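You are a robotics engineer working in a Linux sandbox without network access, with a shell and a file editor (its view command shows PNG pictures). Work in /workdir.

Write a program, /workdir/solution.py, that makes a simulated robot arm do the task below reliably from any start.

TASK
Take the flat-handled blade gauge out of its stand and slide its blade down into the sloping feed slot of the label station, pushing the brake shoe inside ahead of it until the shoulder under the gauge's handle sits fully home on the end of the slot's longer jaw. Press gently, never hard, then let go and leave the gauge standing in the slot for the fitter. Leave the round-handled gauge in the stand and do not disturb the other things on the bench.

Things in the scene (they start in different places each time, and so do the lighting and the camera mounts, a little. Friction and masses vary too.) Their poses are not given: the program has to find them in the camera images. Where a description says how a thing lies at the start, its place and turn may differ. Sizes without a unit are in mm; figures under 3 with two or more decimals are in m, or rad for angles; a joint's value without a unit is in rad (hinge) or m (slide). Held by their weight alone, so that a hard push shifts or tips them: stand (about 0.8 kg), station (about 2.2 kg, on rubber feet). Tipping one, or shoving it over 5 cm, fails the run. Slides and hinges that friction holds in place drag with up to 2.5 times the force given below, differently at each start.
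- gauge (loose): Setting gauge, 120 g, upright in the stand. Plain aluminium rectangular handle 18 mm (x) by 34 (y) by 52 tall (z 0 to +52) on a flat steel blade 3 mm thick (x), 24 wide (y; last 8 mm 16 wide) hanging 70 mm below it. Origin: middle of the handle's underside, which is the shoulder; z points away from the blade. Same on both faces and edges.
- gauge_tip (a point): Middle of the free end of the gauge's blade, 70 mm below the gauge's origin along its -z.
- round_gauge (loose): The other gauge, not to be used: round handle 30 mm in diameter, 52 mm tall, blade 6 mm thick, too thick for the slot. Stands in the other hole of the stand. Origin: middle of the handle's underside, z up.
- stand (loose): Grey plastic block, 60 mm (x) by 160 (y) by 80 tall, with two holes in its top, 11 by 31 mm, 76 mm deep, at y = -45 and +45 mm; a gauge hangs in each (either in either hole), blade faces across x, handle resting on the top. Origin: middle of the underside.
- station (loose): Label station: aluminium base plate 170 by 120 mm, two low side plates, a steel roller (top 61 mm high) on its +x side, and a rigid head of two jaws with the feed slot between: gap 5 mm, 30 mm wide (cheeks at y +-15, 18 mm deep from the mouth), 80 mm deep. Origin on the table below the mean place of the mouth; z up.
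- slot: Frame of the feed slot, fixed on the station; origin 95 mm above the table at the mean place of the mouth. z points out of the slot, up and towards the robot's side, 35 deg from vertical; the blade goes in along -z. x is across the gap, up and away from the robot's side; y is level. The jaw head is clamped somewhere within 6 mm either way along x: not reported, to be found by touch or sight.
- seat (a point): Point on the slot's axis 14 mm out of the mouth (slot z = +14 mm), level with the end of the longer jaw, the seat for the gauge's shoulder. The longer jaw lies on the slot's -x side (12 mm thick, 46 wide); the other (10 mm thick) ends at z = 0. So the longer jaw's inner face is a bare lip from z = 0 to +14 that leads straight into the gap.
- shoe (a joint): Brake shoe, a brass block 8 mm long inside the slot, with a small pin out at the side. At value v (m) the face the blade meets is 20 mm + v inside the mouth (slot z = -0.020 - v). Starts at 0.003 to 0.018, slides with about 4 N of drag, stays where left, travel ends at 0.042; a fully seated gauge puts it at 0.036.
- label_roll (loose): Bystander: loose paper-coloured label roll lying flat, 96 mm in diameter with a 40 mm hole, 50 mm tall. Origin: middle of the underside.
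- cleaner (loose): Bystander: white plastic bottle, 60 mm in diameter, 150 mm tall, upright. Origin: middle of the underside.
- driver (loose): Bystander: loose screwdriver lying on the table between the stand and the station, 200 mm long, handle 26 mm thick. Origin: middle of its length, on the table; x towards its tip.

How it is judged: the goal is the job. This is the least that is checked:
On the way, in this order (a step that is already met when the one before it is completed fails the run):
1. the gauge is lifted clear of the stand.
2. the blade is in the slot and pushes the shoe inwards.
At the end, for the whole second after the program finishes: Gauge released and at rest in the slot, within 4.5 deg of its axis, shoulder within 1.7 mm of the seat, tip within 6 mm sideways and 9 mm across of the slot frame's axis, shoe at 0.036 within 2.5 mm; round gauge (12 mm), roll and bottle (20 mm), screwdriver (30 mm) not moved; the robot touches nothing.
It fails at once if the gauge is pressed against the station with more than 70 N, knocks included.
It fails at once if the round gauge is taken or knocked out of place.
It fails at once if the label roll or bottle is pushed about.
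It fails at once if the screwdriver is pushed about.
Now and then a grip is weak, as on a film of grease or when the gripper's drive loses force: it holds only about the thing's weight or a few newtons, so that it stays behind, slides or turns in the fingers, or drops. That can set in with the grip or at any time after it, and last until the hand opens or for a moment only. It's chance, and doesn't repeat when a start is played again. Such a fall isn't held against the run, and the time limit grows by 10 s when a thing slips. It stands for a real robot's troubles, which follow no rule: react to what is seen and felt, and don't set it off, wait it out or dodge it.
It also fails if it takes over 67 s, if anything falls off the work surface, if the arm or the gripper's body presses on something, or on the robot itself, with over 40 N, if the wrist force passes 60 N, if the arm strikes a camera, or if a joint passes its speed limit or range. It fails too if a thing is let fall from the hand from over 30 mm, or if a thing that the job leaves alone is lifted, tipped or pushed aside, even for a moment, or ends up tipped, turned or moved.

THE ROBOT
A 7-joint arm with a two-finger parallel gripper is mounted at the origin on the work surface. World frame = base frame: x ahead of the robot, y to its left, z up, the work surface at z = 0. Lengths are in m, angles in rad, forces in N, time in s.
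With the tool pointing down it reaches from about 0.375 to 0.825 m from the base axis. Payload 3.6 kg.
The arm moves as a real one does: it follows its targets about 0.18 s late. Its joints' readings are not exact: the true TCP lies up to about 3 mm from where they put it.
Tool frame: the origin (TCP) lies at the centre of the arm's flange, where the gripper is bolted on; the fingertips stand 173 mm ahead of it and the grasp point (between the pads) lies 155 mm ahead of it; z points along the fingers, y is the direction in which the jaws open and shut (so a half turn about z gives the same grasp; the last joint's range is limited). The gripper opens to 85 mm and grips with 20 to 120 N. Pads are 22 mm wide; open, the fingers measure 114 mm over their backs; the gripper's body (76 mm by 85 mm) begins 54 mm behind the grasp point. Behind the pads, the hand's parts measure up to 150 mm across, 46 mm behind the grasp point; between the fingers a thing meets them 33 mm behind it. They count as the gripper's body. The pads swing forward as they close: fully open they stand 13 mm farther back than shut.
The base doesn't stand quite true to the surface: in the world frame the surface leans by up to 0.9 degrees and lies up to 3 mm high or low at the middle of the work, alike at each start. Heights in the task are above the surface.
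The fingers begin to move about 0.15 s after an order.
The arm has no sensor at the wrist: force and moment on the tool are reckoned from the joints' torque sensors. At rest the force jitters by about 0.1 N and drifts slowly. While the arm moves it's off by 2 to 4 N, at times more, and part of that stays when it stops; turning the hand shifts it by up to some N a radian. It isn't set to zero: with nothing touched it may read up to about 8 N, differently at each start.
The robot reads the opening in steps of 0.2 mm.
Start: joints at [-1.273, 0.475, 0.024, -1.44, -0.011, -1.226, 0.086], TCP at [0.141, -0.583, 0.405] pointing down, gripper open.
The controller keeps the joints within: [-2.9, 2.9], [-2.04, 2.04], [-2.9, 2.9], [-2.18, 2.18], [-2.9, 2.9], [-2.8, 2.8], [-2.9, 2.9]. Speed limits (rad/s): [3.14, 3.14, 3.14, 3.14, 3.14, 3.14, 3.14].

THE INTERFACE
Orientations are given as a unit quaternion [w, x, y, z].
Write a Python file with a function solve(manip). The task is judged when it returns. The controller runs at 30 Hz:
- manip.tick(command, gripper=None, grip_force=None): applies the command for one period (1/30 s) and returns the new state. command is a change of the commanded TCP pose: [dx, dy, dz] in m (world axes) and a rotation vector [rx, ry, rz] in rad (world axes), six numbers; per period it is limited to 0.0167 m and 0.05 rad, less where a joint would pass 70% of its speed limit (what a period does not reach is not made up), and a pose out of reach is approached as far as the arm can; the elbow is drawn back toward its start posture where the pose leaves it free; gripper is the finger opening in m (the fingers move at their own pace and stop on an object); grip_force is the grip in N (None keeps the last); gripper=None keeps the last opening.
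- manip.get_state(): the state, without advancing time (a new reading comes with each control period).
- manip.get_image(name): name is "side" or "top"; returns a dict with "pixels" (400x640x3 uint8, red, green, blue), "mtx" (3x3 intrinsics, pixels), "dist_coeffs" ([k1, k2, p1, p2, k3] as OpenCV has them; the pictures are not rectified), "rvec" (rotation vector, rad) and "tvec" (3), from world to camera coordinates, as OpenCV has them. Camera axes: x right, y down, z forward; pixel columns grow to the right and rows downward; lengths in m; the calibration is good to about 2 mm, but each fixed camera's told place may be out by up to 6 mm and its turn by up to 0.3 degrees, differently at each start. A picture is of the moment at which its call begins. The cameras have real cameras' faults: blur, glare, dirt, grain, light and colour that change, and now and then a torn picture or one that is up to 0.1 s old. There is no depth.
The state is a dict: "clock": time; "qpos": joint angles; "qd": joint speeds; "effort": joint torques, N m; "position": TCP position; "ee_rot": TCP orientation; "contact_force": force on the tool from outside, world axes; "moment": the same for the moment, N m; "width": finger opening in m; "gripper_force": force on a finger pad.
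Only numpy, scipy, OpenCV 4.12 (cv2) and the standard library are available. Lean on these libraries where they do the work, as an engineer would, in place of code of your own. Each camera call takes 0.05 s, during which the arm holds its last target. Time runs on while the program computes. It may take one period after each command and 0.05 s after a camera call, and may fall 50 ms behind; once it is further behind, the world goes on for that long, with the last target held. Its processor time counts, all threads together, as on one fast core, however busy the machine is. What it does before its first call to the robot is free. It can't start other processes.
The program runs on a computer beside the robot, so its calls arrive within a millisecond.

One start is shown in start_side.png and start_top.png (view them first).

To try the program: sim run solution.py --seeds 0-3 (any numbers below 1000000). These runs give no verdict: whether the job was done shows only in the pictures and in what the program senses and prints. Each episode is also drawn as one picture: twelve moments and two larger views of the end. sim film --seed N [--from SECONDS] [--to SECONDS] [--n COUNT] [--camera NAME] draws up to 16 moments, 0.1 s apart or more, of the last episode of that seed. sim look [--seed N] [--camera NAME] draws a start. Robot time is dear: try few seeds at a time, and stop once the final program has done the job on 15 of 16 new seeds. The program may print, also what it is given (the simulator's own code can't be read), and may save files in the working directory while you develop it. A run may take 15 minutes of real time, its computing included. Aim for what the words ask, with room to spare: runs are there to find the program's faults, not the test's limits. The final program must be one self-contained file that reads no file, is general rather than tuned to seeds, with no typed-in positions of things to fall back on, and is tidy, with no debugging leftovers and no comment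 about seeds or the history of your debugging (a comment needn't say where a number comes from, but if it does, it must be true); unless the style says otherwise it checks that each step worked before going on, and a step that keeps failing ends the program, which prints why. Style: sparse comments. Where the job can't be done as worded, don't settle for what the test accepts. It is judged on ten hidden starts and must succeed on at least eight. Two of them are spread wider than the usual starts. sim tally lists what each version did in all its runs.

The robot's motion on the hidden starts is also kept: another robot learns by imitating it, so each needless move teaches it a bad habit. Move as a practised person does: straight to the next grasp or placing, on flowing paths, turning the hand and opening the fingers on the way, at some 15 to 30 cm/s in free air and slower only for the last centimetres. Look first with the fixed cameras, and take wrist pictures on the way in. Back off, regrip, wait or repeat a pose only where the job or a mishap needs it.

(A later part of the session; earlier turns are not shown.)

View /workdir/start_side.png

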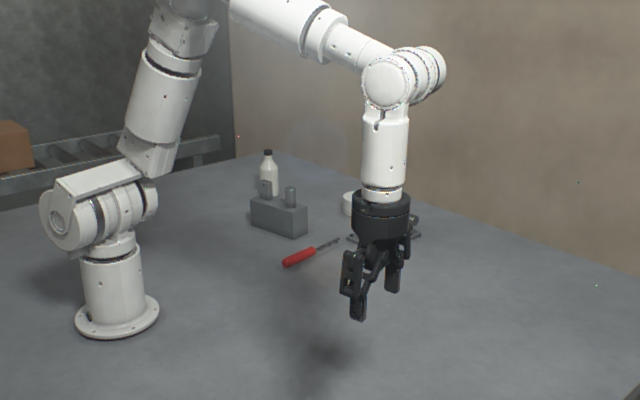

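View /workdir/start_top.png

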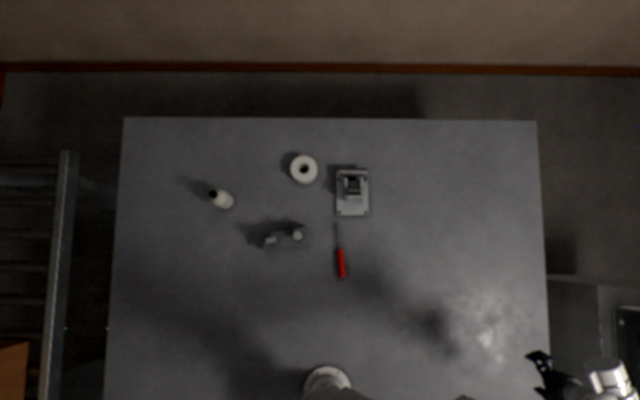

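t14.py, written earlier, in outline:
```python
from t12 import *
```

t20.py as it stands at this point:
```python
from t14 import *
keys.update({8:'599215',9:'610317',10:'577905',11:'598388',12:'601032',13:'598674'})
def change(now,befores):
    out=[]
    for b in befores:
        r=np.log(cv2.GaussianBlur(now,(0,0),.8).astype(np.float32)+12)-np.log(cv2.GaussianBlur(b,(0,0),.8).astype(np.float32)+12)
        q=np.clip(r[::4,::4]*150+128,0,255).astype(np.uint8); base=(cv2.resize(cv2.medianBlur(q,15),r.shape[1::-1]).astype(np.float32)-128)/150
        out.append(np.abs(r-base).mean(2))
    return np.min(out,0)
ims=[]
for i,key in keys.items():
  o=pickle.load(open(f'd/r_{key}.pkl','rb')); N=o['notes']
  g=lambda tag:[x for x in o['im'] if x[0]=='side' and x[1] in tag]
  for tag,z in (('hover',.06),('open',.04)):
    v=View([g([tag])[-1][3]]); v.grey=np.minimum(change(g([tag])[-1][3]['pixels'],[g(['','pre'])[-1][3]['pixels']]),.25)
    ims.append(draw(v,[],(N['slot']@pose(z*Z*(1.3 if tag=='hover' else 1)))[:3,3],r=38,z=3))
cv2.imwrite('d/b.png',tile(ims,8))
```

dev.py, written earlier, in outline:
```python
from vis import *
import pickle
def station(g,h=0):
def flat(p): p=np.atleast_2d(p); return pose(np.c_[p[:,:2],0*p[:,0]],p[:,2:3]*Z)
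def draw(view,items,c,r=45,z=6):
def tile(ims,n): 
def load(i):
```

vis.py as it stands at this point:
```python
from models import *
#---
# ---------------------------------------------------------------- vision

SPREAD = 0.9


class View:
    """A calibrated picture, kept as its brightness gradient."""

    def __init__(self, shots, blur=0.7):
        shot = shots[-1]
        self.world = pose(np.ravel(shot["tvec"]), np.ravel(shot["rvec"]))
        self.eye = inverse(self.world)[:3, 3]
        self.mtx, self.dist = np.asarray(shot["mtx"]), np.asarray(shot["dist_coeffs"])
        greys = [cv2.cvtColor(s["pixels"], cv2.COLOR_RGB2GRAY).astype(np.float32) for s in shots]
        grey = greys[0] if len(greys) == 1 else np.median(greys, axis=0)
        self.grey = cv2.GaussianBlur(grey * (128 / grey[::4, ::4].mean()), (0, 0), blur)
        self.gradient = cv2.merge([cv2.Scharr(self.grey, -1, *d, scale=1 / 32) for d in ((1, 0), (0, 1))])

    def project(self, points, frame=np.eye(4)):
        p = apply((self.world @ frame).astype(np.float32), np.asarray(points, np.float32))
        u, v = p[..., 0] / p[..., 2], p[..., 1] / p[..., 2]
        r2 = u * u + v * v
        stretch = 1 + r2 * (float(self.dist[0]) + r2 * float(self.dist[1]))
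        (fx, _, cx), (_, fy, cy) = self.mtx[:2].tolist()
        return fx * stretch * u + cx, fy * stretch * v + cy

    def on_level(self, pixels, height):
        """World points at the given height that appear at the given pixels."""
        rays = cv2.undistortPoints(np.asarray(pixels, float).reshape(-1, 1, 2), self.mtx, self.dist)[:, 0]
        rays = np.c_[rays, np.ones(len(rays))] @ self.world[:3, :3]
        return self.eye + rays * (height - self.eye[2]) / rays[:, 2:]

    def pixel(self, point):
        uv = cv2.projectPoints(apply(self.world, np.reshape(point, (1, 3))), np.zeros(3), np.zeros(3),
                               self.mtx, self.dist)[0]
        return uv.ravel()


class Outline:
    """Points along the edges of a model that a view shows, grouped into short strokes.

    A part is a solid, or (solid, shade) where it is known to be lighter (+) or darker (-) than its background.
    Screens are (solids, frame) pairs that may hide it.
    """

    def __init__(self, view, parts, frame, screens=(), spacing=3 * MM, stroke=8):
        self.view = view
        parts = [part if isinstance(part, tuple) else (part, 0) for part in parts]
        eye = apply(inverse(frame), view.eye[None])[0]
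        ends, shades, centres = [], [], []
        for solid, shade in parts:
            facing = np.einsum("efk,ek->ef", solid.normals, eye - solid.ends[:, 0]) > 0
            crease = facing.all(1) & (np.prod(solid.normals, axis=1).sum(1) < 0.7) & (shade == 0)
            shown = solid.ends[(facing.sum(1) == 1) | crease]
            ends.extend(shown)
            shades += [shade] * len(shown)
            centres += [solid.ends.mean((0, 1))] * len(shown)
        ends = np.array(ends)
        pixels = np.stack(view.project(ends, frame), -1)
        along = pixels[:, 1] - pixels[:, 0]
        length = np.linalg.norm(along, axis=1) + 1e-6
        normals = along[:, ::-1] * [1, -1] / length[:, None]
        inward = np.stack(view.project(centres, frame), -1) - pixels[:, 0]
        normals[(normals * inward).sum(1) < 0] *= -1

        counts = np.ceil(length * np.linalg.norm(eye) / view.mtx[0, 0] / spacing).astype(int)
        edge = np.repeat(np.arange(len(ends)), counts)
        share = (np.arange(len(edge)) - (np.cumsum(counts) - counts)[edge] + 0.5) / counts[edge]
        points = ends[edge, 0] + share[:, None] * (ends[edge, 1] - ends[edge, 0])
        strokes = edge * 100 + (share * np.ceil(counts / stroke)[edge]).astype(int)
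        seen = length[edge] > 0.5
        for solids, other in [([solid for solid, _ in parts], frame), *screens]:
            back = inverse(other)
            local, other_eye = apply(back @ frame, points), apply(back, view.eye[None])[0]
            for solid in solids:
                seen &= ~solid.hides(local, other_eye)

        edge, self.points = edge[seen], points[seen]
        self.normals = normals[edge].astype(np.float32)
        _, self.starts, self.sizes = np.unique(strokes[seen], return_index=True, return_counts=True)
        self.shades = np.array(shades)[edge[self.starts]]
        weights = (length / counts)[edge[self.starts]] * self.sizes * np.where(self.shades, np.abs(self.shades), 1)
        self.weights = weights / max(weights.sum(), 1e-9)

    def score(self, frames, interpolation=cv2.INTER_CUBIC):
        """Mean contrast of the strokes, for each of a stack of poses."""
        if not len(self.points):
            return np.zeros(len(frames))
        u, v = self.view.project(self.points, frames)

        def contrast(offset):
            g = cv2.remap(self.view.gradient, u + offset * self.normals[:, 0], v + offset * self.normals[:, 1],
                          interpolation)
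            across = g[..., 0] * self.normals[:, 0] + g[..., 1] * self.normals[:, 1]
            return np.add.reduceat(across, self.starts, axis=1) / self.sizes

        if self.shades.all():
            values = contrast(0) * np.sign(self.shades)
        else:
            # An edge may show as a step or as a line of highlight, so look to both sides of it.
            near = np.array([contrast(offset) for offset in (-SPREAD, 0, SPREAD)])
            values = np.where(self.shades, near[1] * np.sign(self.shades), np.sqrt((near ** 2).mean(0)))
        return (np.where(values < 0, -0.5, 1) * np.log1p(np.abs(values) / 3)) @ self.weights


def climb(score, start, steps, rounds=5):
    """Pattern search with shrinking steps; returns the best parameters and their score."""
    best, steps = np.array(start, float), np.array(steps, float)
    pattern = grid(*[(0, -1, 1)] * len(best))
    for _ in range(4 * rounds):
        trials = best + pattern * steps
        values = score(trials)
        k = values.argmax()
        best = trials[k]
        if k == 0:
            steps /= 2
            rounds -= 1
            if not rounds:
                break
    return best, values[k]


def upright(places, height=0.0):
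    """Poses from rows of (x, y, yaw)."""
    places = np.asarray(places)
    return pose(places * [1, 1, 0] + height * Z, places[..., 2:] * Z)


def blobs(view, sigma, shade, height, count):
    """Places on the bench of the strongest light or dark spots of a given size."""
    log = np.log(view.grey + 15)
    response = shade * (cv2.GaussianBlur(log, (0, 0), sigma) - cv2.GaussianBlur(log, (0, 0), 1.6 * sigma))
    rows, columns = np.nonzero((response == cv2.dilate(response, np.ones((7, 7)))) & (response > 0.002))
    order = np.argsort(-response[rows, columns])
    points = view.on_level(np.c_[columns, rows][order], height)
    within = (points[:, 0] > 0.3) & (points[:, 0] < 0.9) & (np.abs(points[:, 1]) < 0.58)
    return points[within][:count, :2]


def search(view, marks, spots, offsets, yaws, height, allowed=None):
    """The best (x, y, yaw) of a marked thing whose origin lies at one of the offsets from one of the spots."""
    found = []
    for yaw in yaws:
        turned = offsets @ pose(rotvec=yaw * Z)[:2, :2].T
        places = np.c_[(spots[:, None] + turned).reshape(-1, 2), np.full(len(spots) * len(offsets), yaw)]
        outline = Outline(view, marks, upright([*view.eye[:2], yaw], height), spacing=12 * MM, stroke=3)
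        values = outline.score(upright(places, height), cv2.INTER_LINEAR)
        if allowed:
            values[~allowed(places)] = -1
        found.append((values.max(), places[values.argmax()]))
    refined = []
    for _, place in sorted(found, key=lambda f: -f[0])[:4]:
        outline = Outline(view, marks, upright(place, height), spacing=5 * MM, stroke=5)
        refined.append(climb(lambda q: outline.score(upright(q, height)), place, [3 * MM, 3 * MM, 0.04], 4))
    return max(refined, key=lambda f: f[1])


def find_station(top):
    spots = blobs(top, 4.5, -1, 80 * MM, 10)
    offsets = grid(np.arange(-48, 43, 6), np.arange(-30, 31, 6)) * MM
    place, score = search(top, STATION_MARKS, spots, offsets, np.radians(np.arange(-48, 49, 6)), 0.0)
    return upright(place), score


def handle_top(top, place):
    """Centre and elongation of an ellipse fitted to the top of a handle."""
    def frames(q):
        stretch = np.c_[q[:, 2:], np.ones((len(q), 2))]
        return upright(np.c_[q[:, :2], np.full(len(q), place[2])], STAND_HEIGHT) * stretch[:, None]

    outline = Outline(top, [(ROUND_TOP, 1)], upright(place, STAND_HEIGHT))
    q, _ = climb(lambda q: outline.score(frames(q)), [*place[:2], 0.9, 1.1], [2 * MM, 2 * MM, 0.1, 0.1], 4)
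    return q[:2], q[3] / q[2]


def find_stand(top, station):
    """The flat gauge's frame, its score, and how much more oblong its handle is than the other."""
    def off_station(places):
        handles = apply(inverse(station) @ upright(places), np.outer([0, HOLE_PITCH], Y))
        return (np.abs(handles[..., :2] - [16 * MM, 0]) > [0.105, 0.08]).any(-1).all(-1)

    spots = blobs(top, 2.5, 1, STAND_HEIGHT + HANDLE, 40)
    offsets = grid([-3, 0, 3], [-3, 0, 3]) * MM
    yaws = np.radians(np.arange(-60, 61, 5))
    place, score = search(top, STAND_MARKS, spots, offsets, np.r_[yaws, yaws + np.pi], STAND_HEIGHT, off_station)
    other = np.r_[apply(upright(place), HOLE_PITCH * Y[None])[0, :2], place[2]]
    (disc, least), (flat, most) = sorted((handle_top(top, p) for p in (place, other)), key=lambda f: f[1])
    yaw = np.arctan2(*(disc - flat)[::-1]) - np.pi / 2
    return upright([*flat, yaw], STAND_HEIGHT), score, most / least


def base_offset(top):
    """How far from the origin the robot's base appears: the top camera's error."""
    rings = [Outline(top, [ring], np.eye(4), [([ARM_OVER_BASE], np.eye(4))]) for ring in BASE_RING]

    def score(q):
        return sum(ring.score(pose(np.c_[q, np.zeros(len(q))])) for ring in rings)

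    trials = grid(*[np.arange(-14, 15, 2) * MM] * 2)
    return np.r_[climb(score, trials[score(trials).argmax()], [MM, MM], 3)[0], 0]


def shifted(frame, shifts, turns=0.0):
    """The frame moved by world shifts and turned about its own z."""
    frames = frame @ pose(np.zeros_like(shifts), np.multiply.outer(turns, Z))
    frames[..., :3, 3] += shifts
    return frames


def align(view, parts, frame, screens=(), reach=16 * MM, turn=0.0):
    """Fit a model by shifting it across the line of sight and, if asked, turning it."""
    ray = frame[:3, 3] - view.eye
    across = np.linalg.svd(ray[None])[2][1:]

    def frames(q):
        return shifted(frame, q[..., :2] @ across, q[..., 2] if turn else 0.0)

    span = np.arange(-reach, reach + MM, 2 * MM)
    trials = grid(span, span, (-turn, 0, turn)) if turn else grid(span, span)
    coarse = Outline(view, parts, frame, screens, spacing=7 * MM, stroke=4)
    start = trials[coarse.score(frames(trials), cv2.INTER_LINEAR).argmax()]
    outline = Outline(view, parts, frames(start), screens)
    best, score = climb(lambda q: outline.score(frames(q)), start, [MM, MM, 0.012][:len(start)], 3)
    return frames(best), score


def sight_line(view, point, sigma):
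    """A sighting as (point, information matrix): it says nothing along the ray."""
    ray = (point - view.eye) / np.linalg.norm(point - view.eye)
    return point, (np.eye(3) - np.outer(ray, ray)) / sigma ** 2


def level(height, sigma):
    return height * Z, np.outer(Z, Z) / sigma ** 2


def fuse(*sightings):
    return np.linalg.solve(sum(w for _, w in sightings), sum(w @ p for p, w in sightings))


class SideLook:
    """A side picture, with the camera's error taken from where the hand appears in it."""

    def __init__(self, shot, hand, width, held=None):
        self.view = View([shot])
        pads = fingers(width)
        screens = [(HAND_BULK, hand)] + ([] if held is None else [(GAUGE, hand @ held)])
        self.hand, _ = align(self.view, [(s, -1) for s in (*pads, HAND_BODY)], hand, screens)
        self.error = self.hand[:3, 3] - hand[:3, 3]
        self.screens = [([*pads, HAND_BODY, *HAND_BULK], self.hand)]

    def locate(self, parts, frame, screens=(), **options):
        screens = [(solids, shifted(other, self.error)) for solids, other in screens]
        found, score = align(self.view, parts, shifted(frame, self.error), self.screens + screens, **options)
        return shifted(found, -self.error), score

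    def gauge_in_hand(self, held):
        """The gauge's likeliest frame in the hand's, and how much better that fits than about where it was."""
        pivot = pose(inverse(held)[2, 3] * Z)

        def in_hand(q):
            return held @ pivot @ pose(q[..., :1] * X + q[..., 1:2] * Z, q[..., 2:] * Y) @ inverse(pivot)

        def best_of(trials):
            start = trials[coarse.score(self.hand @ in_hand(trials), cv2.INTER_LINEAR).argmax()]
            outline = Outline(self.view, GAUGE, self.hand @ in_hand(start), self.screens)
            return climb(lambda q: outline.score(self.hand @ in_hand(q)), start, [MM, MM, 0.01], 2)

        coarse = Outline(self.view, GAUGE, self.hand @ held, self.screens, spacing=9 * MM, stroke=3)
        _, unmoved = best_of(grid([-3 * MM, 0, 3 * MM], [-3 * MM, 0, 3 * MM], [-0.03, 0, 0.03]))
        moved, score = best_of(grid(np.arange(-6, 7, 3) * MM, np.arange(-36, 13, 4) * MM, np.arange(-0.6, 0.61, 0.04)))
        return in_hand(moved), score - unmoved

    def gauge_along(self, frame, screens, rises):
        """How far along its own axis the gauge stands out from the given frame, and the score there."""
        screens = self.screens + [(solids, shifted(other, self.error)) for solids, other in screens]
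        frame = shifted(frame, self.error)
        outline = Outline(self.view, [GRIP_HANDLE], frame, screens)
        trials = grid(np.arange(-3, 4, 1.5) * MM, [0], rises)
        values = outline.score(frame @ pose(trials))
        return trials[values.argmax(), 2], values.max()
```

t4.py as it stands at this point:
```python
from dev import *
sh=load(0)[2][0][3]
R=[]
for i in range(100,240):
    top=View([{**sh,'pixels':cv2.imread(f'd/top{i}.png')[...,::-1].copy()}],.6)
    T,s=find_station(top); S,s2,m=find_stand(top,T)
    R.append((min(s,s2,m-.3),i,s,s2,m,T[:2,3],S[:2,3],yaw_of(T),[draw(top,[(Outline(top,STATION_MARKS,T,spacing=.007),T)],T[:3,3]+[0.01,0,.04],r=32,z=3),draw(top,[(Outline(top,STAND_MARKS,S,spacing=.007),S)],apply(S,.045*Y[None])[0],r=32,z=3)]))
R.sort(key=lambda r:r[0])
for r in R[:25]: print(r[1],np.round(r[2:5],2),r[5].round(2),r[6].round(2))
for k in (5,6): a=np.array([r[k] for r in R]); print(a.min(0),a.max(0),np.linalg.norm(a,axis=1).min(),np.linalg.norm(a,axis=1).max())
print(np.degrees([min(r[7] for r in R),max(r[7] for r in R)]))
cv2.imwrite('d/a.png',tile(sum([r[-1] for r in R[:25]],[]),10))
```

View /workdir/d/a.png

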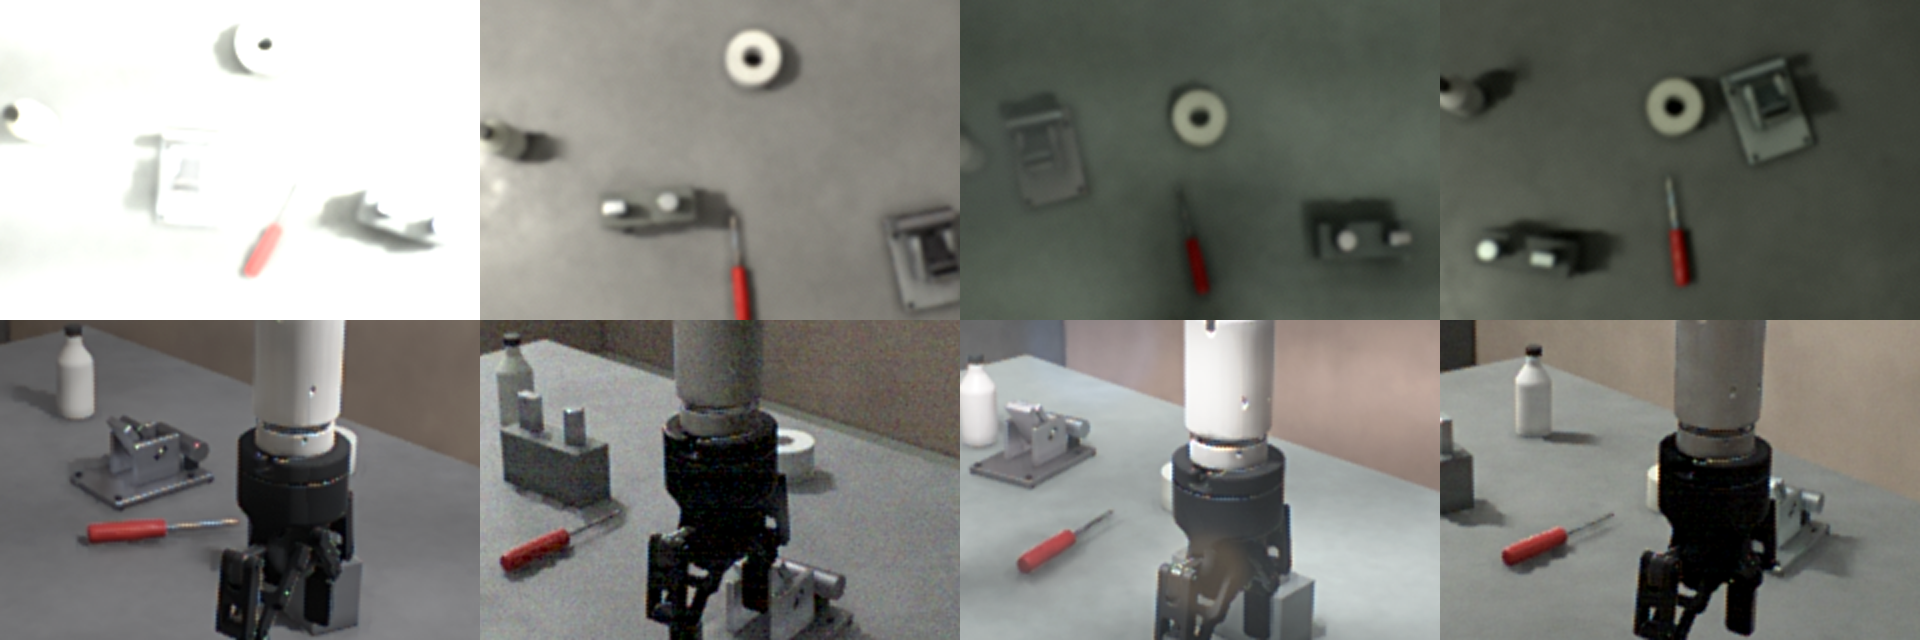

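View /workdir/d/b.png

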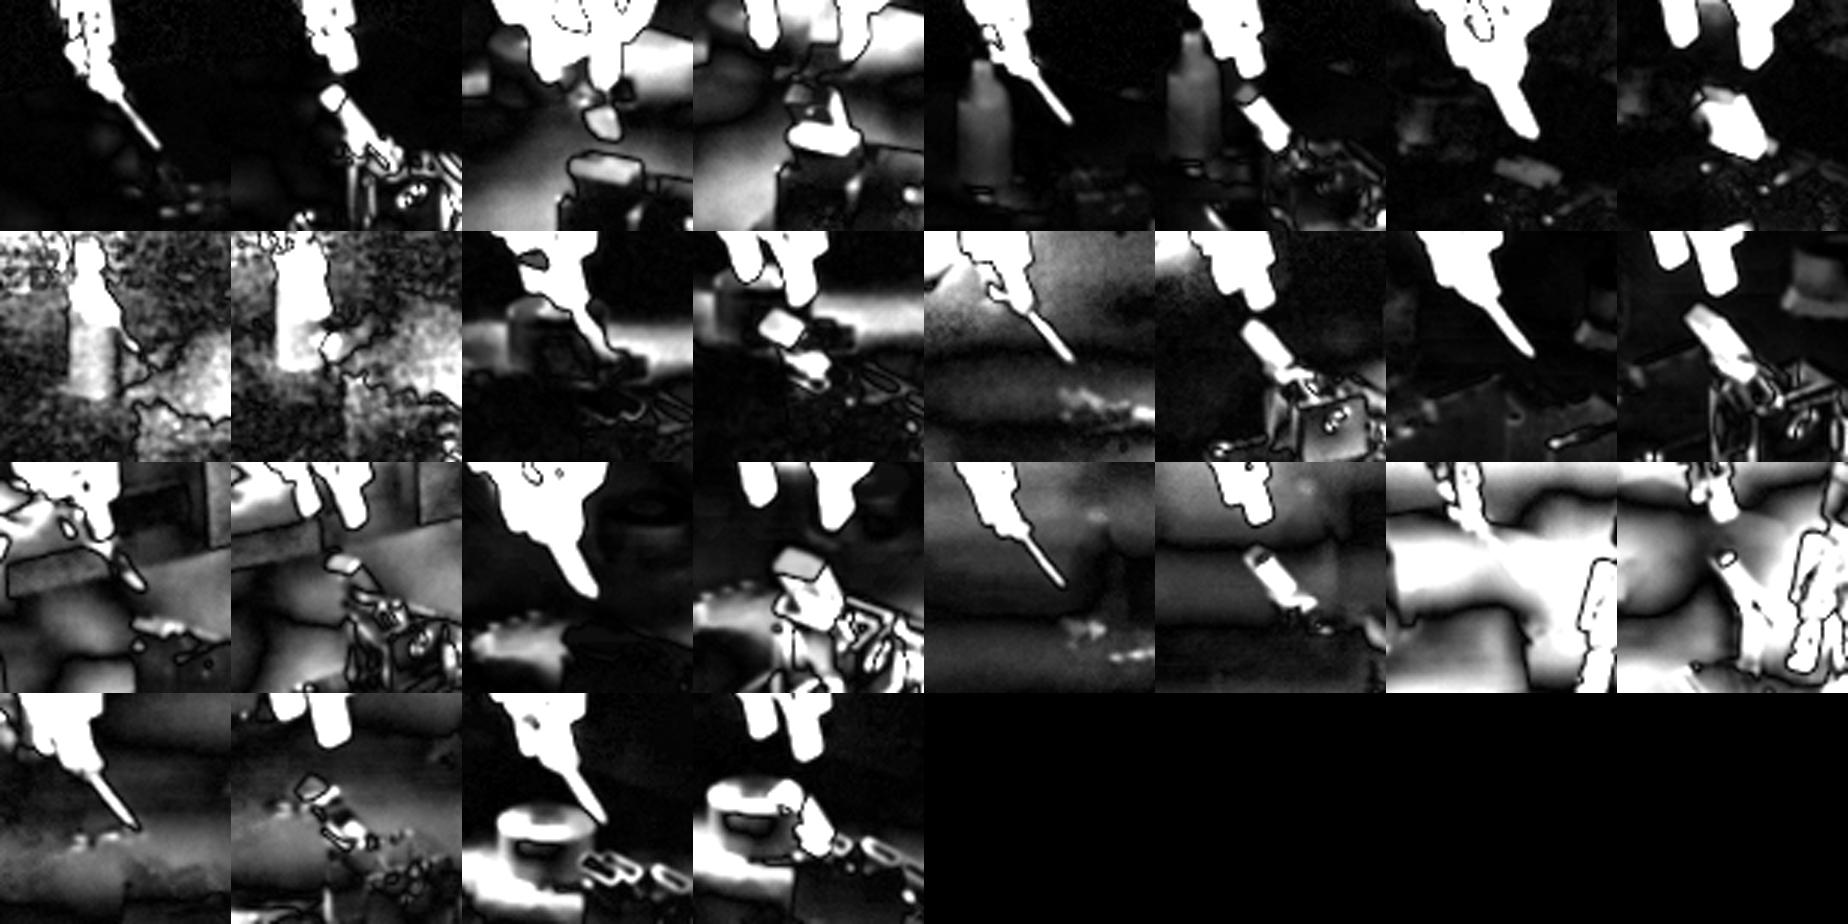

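```bash
cd /workdir; cat > t20.py <<'E'
from t14 import *
keys.update({8:'599215',9:'610317',10:'577905',11:'598388',12:'601032',13:'598674'})
def setgrey(v,g):
    v.grey=g.astype(np.float32); v.gradient=cv2.merge([cv2.Scharr(v.grey,-1,*d,scale=1/32) for d in((1,0),(0,1))])
def fit(L,held,grey):
    pivot=pose(inverse(held)[2,3]*Z)
    in_hand=lambda q:held@pivot@pose(q[...,:1]*X+q[...,1:2]*Z,q[...,2:]*Y)@inverse(pivot)
    T=L.hand@held; eye=apply(inverse(T),L.view.eye[None])[0]; a=np.cross(eye,Z); a/=np.linalg.norm(a)
    half=abs(a[1])*.012+abs(a[0])*.0015+.006
    zs=np.arange(-68,-20,6)*MM; ys=np.array([-5,5])*MM
    ins=np.array([[0,y,z] for z in zs for y in ys]); left=np.array([z*Z+a*half for z in zs]); right=np.array([z*Z-a*half for z in zs]); end=np.array([[0,y,z] for z in(-.075,-.08,-.085) for y in ys])
    P=np.vstack([ins,left,right,end]); n=len(zs)
    def score(q):
        g=cv2.remap(grey,*L.view.project(P,L.hand@in_hand(q)),cv2.INTER_LINEAR)
        i=g[:,:2*n].reshape(-1,n,2).mean(2); c=np.minimum(g[:,2*n:3*n],g[:,3*n:4*n])-i; e=g[:,4*n:].mean(1)-i[:,:3].mean(1)
        return np.tanh(c/.2).mean(1)+np.tanh(e/.2)*.5-(q[:,0]/.02)**2*.3
    near=grid(np.arange(-4,5,2)*MM,np.arange(-4,5,2)*MM,[-.02,0,.02]); s0=score(near).max()
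    far=grid(np.arange(-6,7,3)*MM,np.arange(-36,13,2)*MM,np.arange(-.6,.61,.025)); s=score(far); return in_hand(far[s.argmax()]),s.max()-s0,s0
for mode in ('plain','ratio'):
 for i,key in keys.items():
  o=pickle.load(open(f'd/r_{key}.pkl','rb')); N=o['notes']; held=inverse(N['G'])
  if i<8: held=held@pose((inverse(N['pick']@held)@N['g'])[:3,3]*[1,0,1])
  g=lambda tag:[x for x in o['im'] if x[0]=='side' and x[1] in tag]
  look=lambda x,h=None:SideLook(x[3],tcp(x[2])@inverse(FLANGE),x[2]['width'],h)
  L=look(g(['hover'])[-1],held); B=View([g(['','pre'])[-1][3]])
  grey=np.log(L.view.grey+15)-(np.log(B.grey+15) if mode=='ratio' else 0)
  m,gain,s0=fit(L,held,grey); out=f'{i:2} gain {gain:.2f} s0 {s0:.2f} |'
  for dz,th in ((0,0),(.012,0),(.025,0),(0,.15),(.01,-.3)):
    h=held@pose(.032*Z)@pose(dz*Z,th*Y)@pose(-.032*Z); t=time.process_time(); m,gain,_=fit(L,h,grey); t=time.process_time()-t
    e=(inverse(held)@m@pose(-.07*Z))[:3,3]*1e3+[0,0,70]; out+=f' {gain:.2f} ({e[0]:.0f},{e[2]:.0f},{np.degrees(difference(inverse(held)@m,np.eye(4))[4]):.0f})'.ljust(20)
  print(out,round(t,3))
E
python t20.py
```

```text
 0 gain -0.01 s0 1.07 | -0.01 (-6,0,1)      0.11 (-5,0,1)       0.29 (-7,34,7)      0.34 (-5,2,1)       1.08 (-6,1,3)       0.013
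 1 gain 0.51 s0 0.97 | 0.51 (35,18,-20)    0.74 (46,28,-30)    1.42 (42,22,-30)    0.61 (35,17,-19)    0.15 (40,9,-19)     0.013
 2 gain 0.01 s0 1.40 | 0.01 (-0,6,-1)      0.01 (-1,6,-1)      0.28 (-2,7,1)       1.34 (-2,6,1)       1.22 (-2,6,1)       0.011
 3 gain 0.00 s0 1.49 | 0.00 (-5,-4,3)      0.06 (-5,-6,3)      0.62 (-6,-3,4)      0.01 (-6,-4,3)      1.51 (-7,5,7)       0.01
 4 gain 0.00 s0 0.91 | 0.00 (-0,-4,0)      0.38 (-0,-4,0)      0.02 (-2,31,6)      0.76 (1,-5,-3)      1.02 (0,-3,0)       0.01
 5 gain 0.01 s0 1.07 | 0.01 (-5,12,4)      0.10 (1,20,-4)      0.02 (1,19,-3)      0.28 (-5,12,6)      1.05 (-6,10,7)      0.01
 6 gain 0.00 s0 1.40 | 0.00 (-3,2,1)       0.03 (-2,2,1)       0.14 (-2,1,1)       0.64 (-2,2,1)       1.30 (-3,4,3)       0.012
 7 gain 0.01 s0 1.45 | 0.01 (-5,6,3)       0.02 (-4,4,3)       0.25 (-6,7,4)       0.19 (-5,4,3)       1.43 (-6,9,6)       0.01
 8 gain 0.11 s0 0.83 | 0.11 (-0,-12,0)     0.68 (-0,-12,0)     0.66 (2,-11,-1)     0.78 (1,-14,-1)     0.90 (-2,-7,4)      0.01
 9 gain 0.01 s0 1.45 | 0.01 (-5,2,3)       0.03 (-5,2,3)       0.48 (-6,3,4)       0.07 (-5,2,3)       1.48 (-5,4,4)       0.01
10 gain 0.01 s0 1.34 | 0.01 (2,0,-3)       0.08 (2,0,-3)       0.35 (2,-1,-1)      1.54 (2,-1,-3)      0.93 (0,-0,1)       0.01
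11 gain -0.00 s0 0.84 | -0.00 (-2,4,3)      0.03 (-2,4,1)       0.33 (-2,5,1)       0.79 (-2,4,1)       0.69 (-3,5,4)       0.01
12 gain 0.01 s0 1.31 | 0.01 (-5,4,4)       0.10 (-5,4,3)       0.43 (-4,3,3)       0.43 (-4,4,3)       1.37 (-5,7,6)       0.01
13 gain -0.00 s0 1.44 | -0.00 (-3,4,1)      0.03 (-2,0,1)       0.35 (-2,1,1)       0.70 (-2,0,1)       1.13 (-3,7,4)       0.01
 0 gain -0.00 s0 1.22 | -0.00 (-5,2,3)      0.09 (-5,2,1)       0.43 (-5,1,1)       0.27 (-5,2,1)       1.20 (-6,1,3)       0.01
 1 gain 0.38 s0 1.11 | 0.38 (35,18,-20)    0.71 (42,22,-27)    1.49 (42,22,-30)    0.63 (35,17,-19)    0.20 (43,8,-21)     0.01
 2 gain 0.01 s0 1.40 | 0.01 (-0,6,-1)      0.01 (-1,6,-1)      0.24 (-2,7,1)       1.31 (-2,6,1)       1.39 (-2,6,1)       0.011
 3 gain 0.00 s0 1.49 | 0.00 (-5,-4,3)      0.05 (-5,-6,3)      0.57 (-6,-3,4)      0.01 (-6,-4,3)      1.39 (-7,5,7)       0.013
 4 gain 0.17 s0 0.44 | 0.17 (-2,12,4)      0.30 (-0,24,0)      0.01 (-1,27,3)      1.26 (-1,12,1)      0.99 (-0,23,1)      0.011
 5 gain 0.02 s0 1.24 | 0.02 (-5,6,4)       0.11 (-0,24,0)      0.01 (-6,34,9)      0.18 (-5,12,6)      1.18 (-2,24,4)      0.011
 6 gain 0.00 s0 1.38 | 0.00 (-3,2,1)       0.03 (-2,2,1)       0.16 (-4,7,3)       0.66 (-2,2,1)       1.52 (-3,4,3)       0.012
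 7 gain 0.01 s0 1.45 | 0.01 (-5,6,3)       0.02 (-4,4,3)       0.24 (-6,7,4)       0.19 (-5,4,3)       1.45 (-6,9,6)       0.014
 8 gain 0.04 s0 0.93 | 0.04 (-0,-8,0)      0.63 (-0,-8,0)      0.73 (-1,-7,3)      0.63 (-0,-6,1)      0.89 (-2,-6,4)      0.01
 9 gain 0.00 s0 1.46 | 0.00 (-5,2,3)       0.03 (-5,2,3)       0.47 (-6,3,4)       0.07 (-5,2,3)       1.39 (-5,4,4)       0.013
10 gain -0.00 s0 1.29 | -0.00 (-0,2,0)      0.06 (-0,2,0)       0.34 (-0,1,0)       1.48 (0,2,0)        1.42 (-0,2,1)       0.013
11 gain -0.01 s0 0.90 | -0.01 (-2,4,3)      0.03 (-2,4,1)       0.35 (-2,5,1)       0.75 (-2,4,1)       1.01 (-3,5,4)       0.011
12 gain -0.00 s0 1.38 | -0.00 (-5,6,3)      0.03 (-5,6,3)       0.39 (-4,3,3)       0.34 (-4,4,3)       1.42 (-5,7,6)       0.01
13 gain -0.00 s0 1.44 | -0.00 (-3,4,1)      0.03 (-2,0,1)       0.18 (-2,1,1)       0.59 (-2,0,1)       1.45 (-3,7,4)       0.011
```

```bash
cd /workdir; python - <<'E'
s=open('vis.py').read()
a=s.index("    spots = blobs(top, 4.5"); b=s.index("    return upright(place), score\n")
s=s[:a]+'''    centres = grid(np.arange(*WORK_X, 7 * MM), np.arange(*WORK_Y, 7 * MM), [30 * MM])
    detail = cv2.GaussianBlur(np.abs(cv2.Laplacian(cv2.GaussianBlur(top.grey, (0, 0), 1.2), -1)) ** 0.5, (0, 0), 8)
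    busy = cv2.remap(detail, *top.project(centres[None]), cv2.INTER_LINEAR)[0]
    spots = centres[busy > np.quantile(busy, 0.7), :2]
    place, score = search(top, STATION_MARKS, spots, np.array([[-25 * MM, 0]]), np.radians(np.arange(-48, 49, 6)), 0.0)
'''+s[b:]
s=s.replace("SPREAD = 0.9\n","SPREAD = 0.9\nWORK_X, WORK_Y = (0.33, 0.85), (-0.55, 0.55)\n")
s=s.replace("np.log1p(np.abs(values) / 3)) @","SAT(np.abs(values))) @").replace("class View:","SAT=lambda c:np.log1p(c/3)\nclass View:")
open('vis.py','w').write(s)
E
cat > t4.py <<'E'
from dev import *
import vis,sys
sh=load(0)[2][0][3]
mode=sys.argv[1]
if mode=='b': vis.SAT=lambda c:2*c/(c+2.5)
if mode=='c': vis.SAT=lambda c:2*c/(c+1)
R=[];tt=0
for i in range(100,240):
    top=View([{**sh,'pixels':cv2.imread(f'd/top{i}.png')[...,::-1].copy()}],.6)
    t=time.process_time(); T,s=find_station(top); tt+=time.process_time()-t; S,s2,m=find_stand(top,T)
    R.append((min(s,s2,m-.3),i,s,s2,m,T[:2,3],S[:2,3],yaw_of(T),[draw(top,[(Outline(top,STATION_MARKS,T,spacing=.007),T)],T[:3,3]+[0.01,0,.04],r=32,z=3),draw(top,[(Outline(top,STAND_MARKS,S,spacing=.007),S)],apply(S,.045*Y[None])[0],r=32,z=3)]))
pickle.dump([r[:-1] for r in R],open(f'd/R{mode}.pkl','wb'))
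R.sort(key=lambda r:r[0])
print(mode,tt/140,*[(r[1],np.round(r[2:5],2).tolist(),r[5].round(2).tolist(),r[6].round(2).tolist()) for r in R[:7]],sep='\n')
cv2.imwrite(f'd/s{mode}.png',tile(sum([r[-1] for r in R[:10]],[]),10))
E
for m in a b c; do python t4.py $m > d/o$m & done; wait; cat d/oa d/ob d/oc; python - <<'E'
import pickle,numpy as np,cv2
R={m:pickle.load(open(f'/workdir/d/R{m}.pkl','rb')) for m in 'abc'}
for m in 'bc': print(m,[(a[1],np.abs(a[5]-b[5]).max().round(3),np.abs(a[6]-b[6]).max().round(3)) for a,b in zip(R['a'],R[m]) if max(np.abs(a[5]-b[5]).max(),np.abs(a[6]-b[6]).max())>.003])
cv2.imwrite('/workdir/d/a.png',np.vstack([cv2.imread(f'/workdir/d/s{m}.png') for m in 'abc']))
E
```

View /workdir/d/a.png

```text
a
0.28546817763571425
(239, [0.4, 0.87, 2.37], [0.56, 0.1], [0.52, -0.22])
(131, [0.94, 1.84, 1.69], [0.58, 0.13], [0.64, -0.32])
(116, [0.95, 1.62, 1.82], [0.51, 0.17], [0.64, -0.21])
(118, [1.38, 0.96, 1.69], [0.66, -0.25], [0.62, 0.27])
(168, [1.0, 1.55, 1.8], [0.63, 0.17], [0.58, -0.07])
(212, [1.08, 1.9, 1.59], [0.44, -0.37], [0.54, 0.18])
(132, [1.77, 1.22, 1.42], [0.64, -0.22], [0.49, 0.23])
b
0.2865957488642856
(239, [0.58, 0.89, 2.73], [0.59, 0.1], [0.52, -0.2])
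(148, [1.73, 1.63, 1.02], [0.43, -0.19], [0.66, 0.16])
(215, [1.71, 1.44, 1.23], [0.64, 0.17], [0.58, -0.32])
(149, [1.76, 1.48, 1.26], [0.54, 0.1], [0.51, -0.14])
(116, [1.0, 1.45, 1.79], [0.51, 0.17], [0.64, -0.21])
(118, [1.43, 1.01, 1.84], [0.66, -0.25], [0.62, 0.27])
(119, [1.53, 1.08, 1.62], [0.63, 0.13], [0.6, -0.3])
c
0.28236189427142844
(148, [1.86, 1.78, 1.0], [0.43, -0.19], [0.68, 0.08])
(126, [1.7, 1.22, 1.11], [0.58, 0.16], [0.73, -0.0])
(239, [0.82, 1.12, 2.82], [0.59, 0.1], [0.52, -0.2])
(215, [1.77, 1.69, 1.19], [0.64, 0.17], [0.58, -0.32])
(119, [1.7, 1.27, 1.2], [0.63, 0.13], [0.69, -0.12])
(238, [1.8, 1.51, 1.24], [0.54, 0.17], [0.62, -0.12])
(149, [1.85, 1.67, 1.27], [0.54, 0.1], [0.51, -0.14])
b [(132, np.float64(0.0), np.float64(0.08)), (134, np.float64(0.028), np.float64(0.0)), (149, np.float64(0.0), np.float64(0.084)), (170, np.float64(0.004), np.float64(0.0)), (172, np.float64(0.001), np.float64(0.09)), (215, np.float64(0.002), np.float64(0.06)), (239, np.float64(0.023), np.float64(0.018))]
c [(106, np.float64(0.002), np.float64(0.029)), (113, np.float64(0.005), np.float64(0.0)), (119, np.float64(0.001), np.float64(0.174)), (124, np.float64(0.004), np.float64(0.0)), (126, np.float64(0.001), np.float64(0.165)), (132, np.float64(0.001), np.float64(0.08)), (134, np.float64(0.028), np.float64(0.0)), (145, np.float64(0.006), np.float64(0.0)), (148, np.float64(0.001), np.float64(0.084)), (149, np.float64(0.001), np.float64(0.084)), (159, np.float64(0.003), np.float64(0.0)), (172, np.float64(0.001), np.float64(0.089)), (194, np.float64(0.004), np.float64(0.0)), (204, np.float64(0.001), np.float64(0.028)), (208, np.float64(0.002), np.float64(0.054)), (215, np.float64(0.002), np.float64(0.061)), (238, np.float64(0.001), np.float64(0.08)), (239, np.float64(0.024), np.float64(0.019))]
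```

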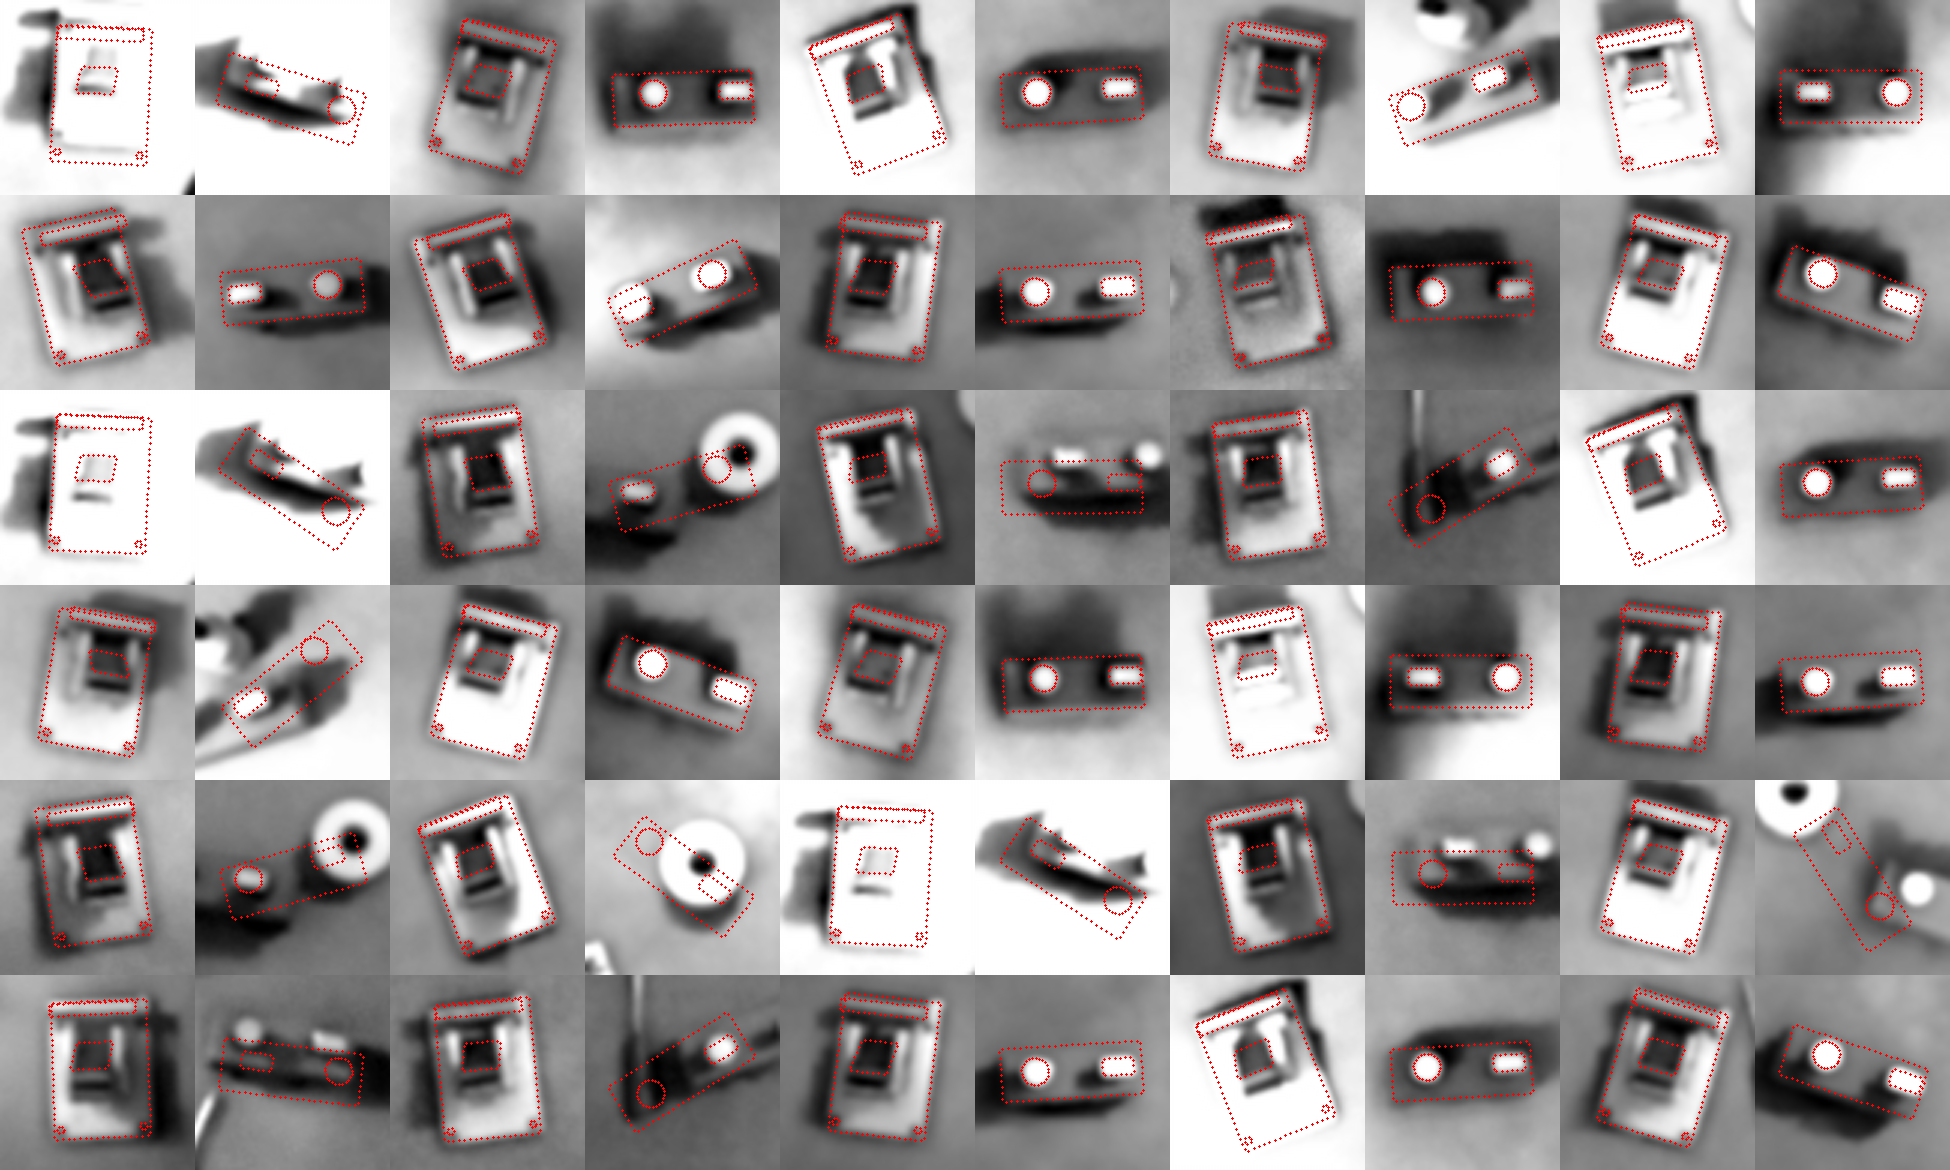

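```bash
cd /workdir; sed -i 's/SAT(np.abs(values))) @/np.log1p(np.abs(values) \/ 3)) @/; /^SAT=/d' vis.py; cat > t21.py <<'E'
from dev import *
import vis,sys
sh=load(0)[2][0][3]; orig=vis.search; out=[]
def spy(view,marks,spots,offsets,yaws,height,allowed=None):
    p,s=orig(view,marks,spots,offsets,yaws,height,allowed)
    c=lambda q:apply(upright(q),np.array([[0,.045 if height else 0,0]]))[...,0,:2]
    p2,s2=orig(view,marks,spots,offsets,yaws,height,lambda q:(np.linalg.norm(c(q)-c(p),axis=1)>.02)&(allowed(q) if allowed else True))
    d=np.linalg.norm(c(p2)-c(p)); out.append((round(s2/s if d>.008 else 0,2),i,'stand' if height else 'station',round(s,2),round(d,3),p.round(3).tolist())); return p,s
vis.search=spy
for i in range(100+int(sys.argv[1]),240,4):
    top=View([{**sh,'pixels':cv2.imread(f'd/top{i}.png')[...,::-1].copy()}],.6)
    T,s=find_station(top); find_stand(top,T)
for o in out: print(*o)
E
for k in 0 1 2 3; do python t21.py $k > d/o$k & done; wait; cat d/o[0-3] | sort -r | head -16; grep -h ' 134 ' d/o[0-3]
```

```text
0.95 134 station 1.53 0.027 [0.461, -0.15, 0.179]
0.93 221 station 2.46 0.023 [0.444, 0.188, 0.1]
0.92 239 station 0.4 0.219 [0.565, 0.101, -0.05]
0.92 118 stand 0.96 0.086 [0.62, 0.271, 0.354]
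0.91 148 stand 2.41 0.089 [0.659, 0.162, -0.187]
0.86 157 stand 2.26 0.081 [0.593, 0.305, 3.306]
0.84 220 station 2.58 0.025 [0.524, -0.306, 0.274]
0.84 202 station 1.82 0.024 [0.461, 0.218, 0.12]
0.83 172 stand 2.0 0.048 [0.593, 0.283, 0.057]
0.83 113 stand 1.85 0.031 [0.664, -0.127, -0.247]
0.82 229 stand 2.05 0.084 [0.681, -0.204, -0.087]
0.82 117 stand 1.81 0.093 [0.456, -0.084, 3.079]
0.81 124 stand 1.48 0.081 [0.644, 0.238, 0.067]
0.79 238 stand 1.41 0.209 [0.642, -0.2, -0.137]
0.79 132 stand 1.22 0.09 [0.49, 0.23, 3.566]
0.77 239 stand 0.87 0.072 [0.515, -0.227, 2.94]
0.95 134 station 1.53 0.027 [0.461, -0.15, 0.179]
0.72 134 stand 1.99 0.085 [0.597, 0.282, 3.254]
```

```bash
cd /workdir; python - <<'E'
s=open('vis.py').read()
a=s.index("def search("); b=s.index("def find_station")
s=s[:a]+'''def search(view, marks, spots, offsets, yaws, height, proofs=(), allowed=None):
    """The best (x, y, yaw) of a marked thing whose origin lies at one of the offsets from one of the spots.

    The leading candidates are refined, and each gains the score of the weakest of the proofs (further models).
    """
    found = []
    for yaw in yaws:
        turned = offsets @ pose(rotvec=yaw * Z)[:2, :2].T
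        places = np.c_[(spots[:, None] + turned).reshape(-1, 2), np.full(len(spots) * len(offsets), yaw)]
        outline = Outline(view, marks, upright([*view.eye[:2], yaw], height), spacing=12 * MM, stroke=3)
        values = outline.score(upright(places, height), cv2.INTER_LINEAR)
        if allowed:
            values[~allowed(places)] = -1
        found += [(values[k], places[k]) for k in np.argsort(-values)[:6]]
    starts, refined = [], []
    for _, start in sorted(found, key=lambda f: -f[0]):
        if len(starts) < 5 and all((np.abs(start - other) > [12 * MM, 12 * MM, 0.2]).any() for other in starts):
            starts.append(start)
            outline = Outline(view, marks, upright(start, height), spacing=5 * MM, stroke=5)
            place, score = climb(lambda q: outline.score(upright(q, height)), start, [3 * MM, 3 * MM, 0.04], 4)
            frame = upright(place, height)
            proof = min((Outline(view, parts, frame).score(frame[None])[0] for parts in proofs), default=score)
            refined.append((place, (score + proof) / 2))
    return max(refined, key=lambda f: f[1])


'''+s[b:]
s=s.replace("""    place, score = search(top, STATION_MARKS, spots, np.array([[-25 * MM, 0]]), np.radians(np.arange(-48, 49, 6)), 0.0)
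""","""    yaws = np.radians(np.arange(-42, 43, 6))
    place, score = search(top, STATION_MARKS, spots, np.array([[-25 * MM, 0]]), yaws, 0.0, [STATION + JAWS])
""").replace("np.quantile(busy, 0.7)","np.quantile(busy, 0.75)")
s=s.replace("np.r_[yaws, yaws + np.pi], STAND_HEIGHT, off_station)","np.r_[yaws, yaws + np.pi], STAND_HEIGHT,\n                          [[mark] for mark in STAND_MARKS[:2]], off_station)").replace("np.arange(-60, 61, 5)","np.arange(-50, 51, 5)")
open('vis.py','w').write(s)
s=open('t21.py').read().replace("height,allowed=None)","height,proofs=(),allowed=None)").replace("height,allowed)","height,proofs,allowed)").replace("height,lambda","height,proofs,lambda"); open('t21.py','w').write(s)
E
for k in 0 1 2 3; do python t21.py $k > d/o$k & done; wait; cat d/o[0-3] | sort -r | head -12; echo; cat d/o[0-3] | sort -k4 -n | head -6; cp d/Ra.pkl d/Rold.pkl; python t4.py a | head -3; python - <<'E'
import pickle,numpy as np
A,B=[pickle.load(open(f'/workdir/d/R{m}.pkl','rb')) for m in ('old','a')]
print([(a[1],np.abs(a[5]-b[5]).max().round(3),np.abs(a[6]-b[6]).max().round(3)) for a,b in zip(A,B) if max(np.abs(a[5]-b[5]).max(),np.abs(a[6]-b[6]).max())>.002], min(b[4] for b in B))
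E
```

```text
0.97 239 station 0.36 0.357 [0.587, 0.099, -0.06]
0.94 118 stand 0.92 0.047 [0.62, 0.271, 0.354]
0.86 153 station 1.05 0.291 [0.627, 0.284, 0.219]
0.85 221 station 2.5 0.023 [0.444, 0.188, 0.1]
0.83 134 station 1.65 0.027 [0.461, -0.15, 0.179]
0.82 157 stand 2.58 0.081 [0.593, 0.305, 3.306]
0.82 148 stand 2.74 0.088 [0.659, 0.162, -0.185]
0.8 220 station 2.59 0.025 [0.524, -0.306, 0.279]
0.78 202 station 1.87 0.024 [0.461, 0.218, 0.125]
0.77 229 stand 2.37 0.085 [0.681, -0.204, -0.087]
0.77 124 stand 1.76 0.08 [0.644, 0.238, 0.067]
0.76 113 stand 2.17 0.044 [0.664, -0.127, -0.247]

0.97 239 station 0.36 0.357 [0.587, 0.099, -0.06]
0 239 stand 0.74 0.0 [0.515, -0.227, 2.94]
0.68 116 station 0.85 0.024 [0.506, 0.171, 0.354]
0.94 118 stand 0.92 0.047 [0.62, 0.271, 0.354]
0.53 168 station 1.0 0.037 [0.635, 0.174, 0.204]
0.72 131 station 1.0 0.217 [0.576, 0.128, -0.264]
a
0.23282885308571433
(239, [0.36, 0.74, 2.37], [0.59, 0.1], [0.52, -0.22])
[(239, np.float64(0.023), np.float64(0.0))] 1.4098680996580364
```

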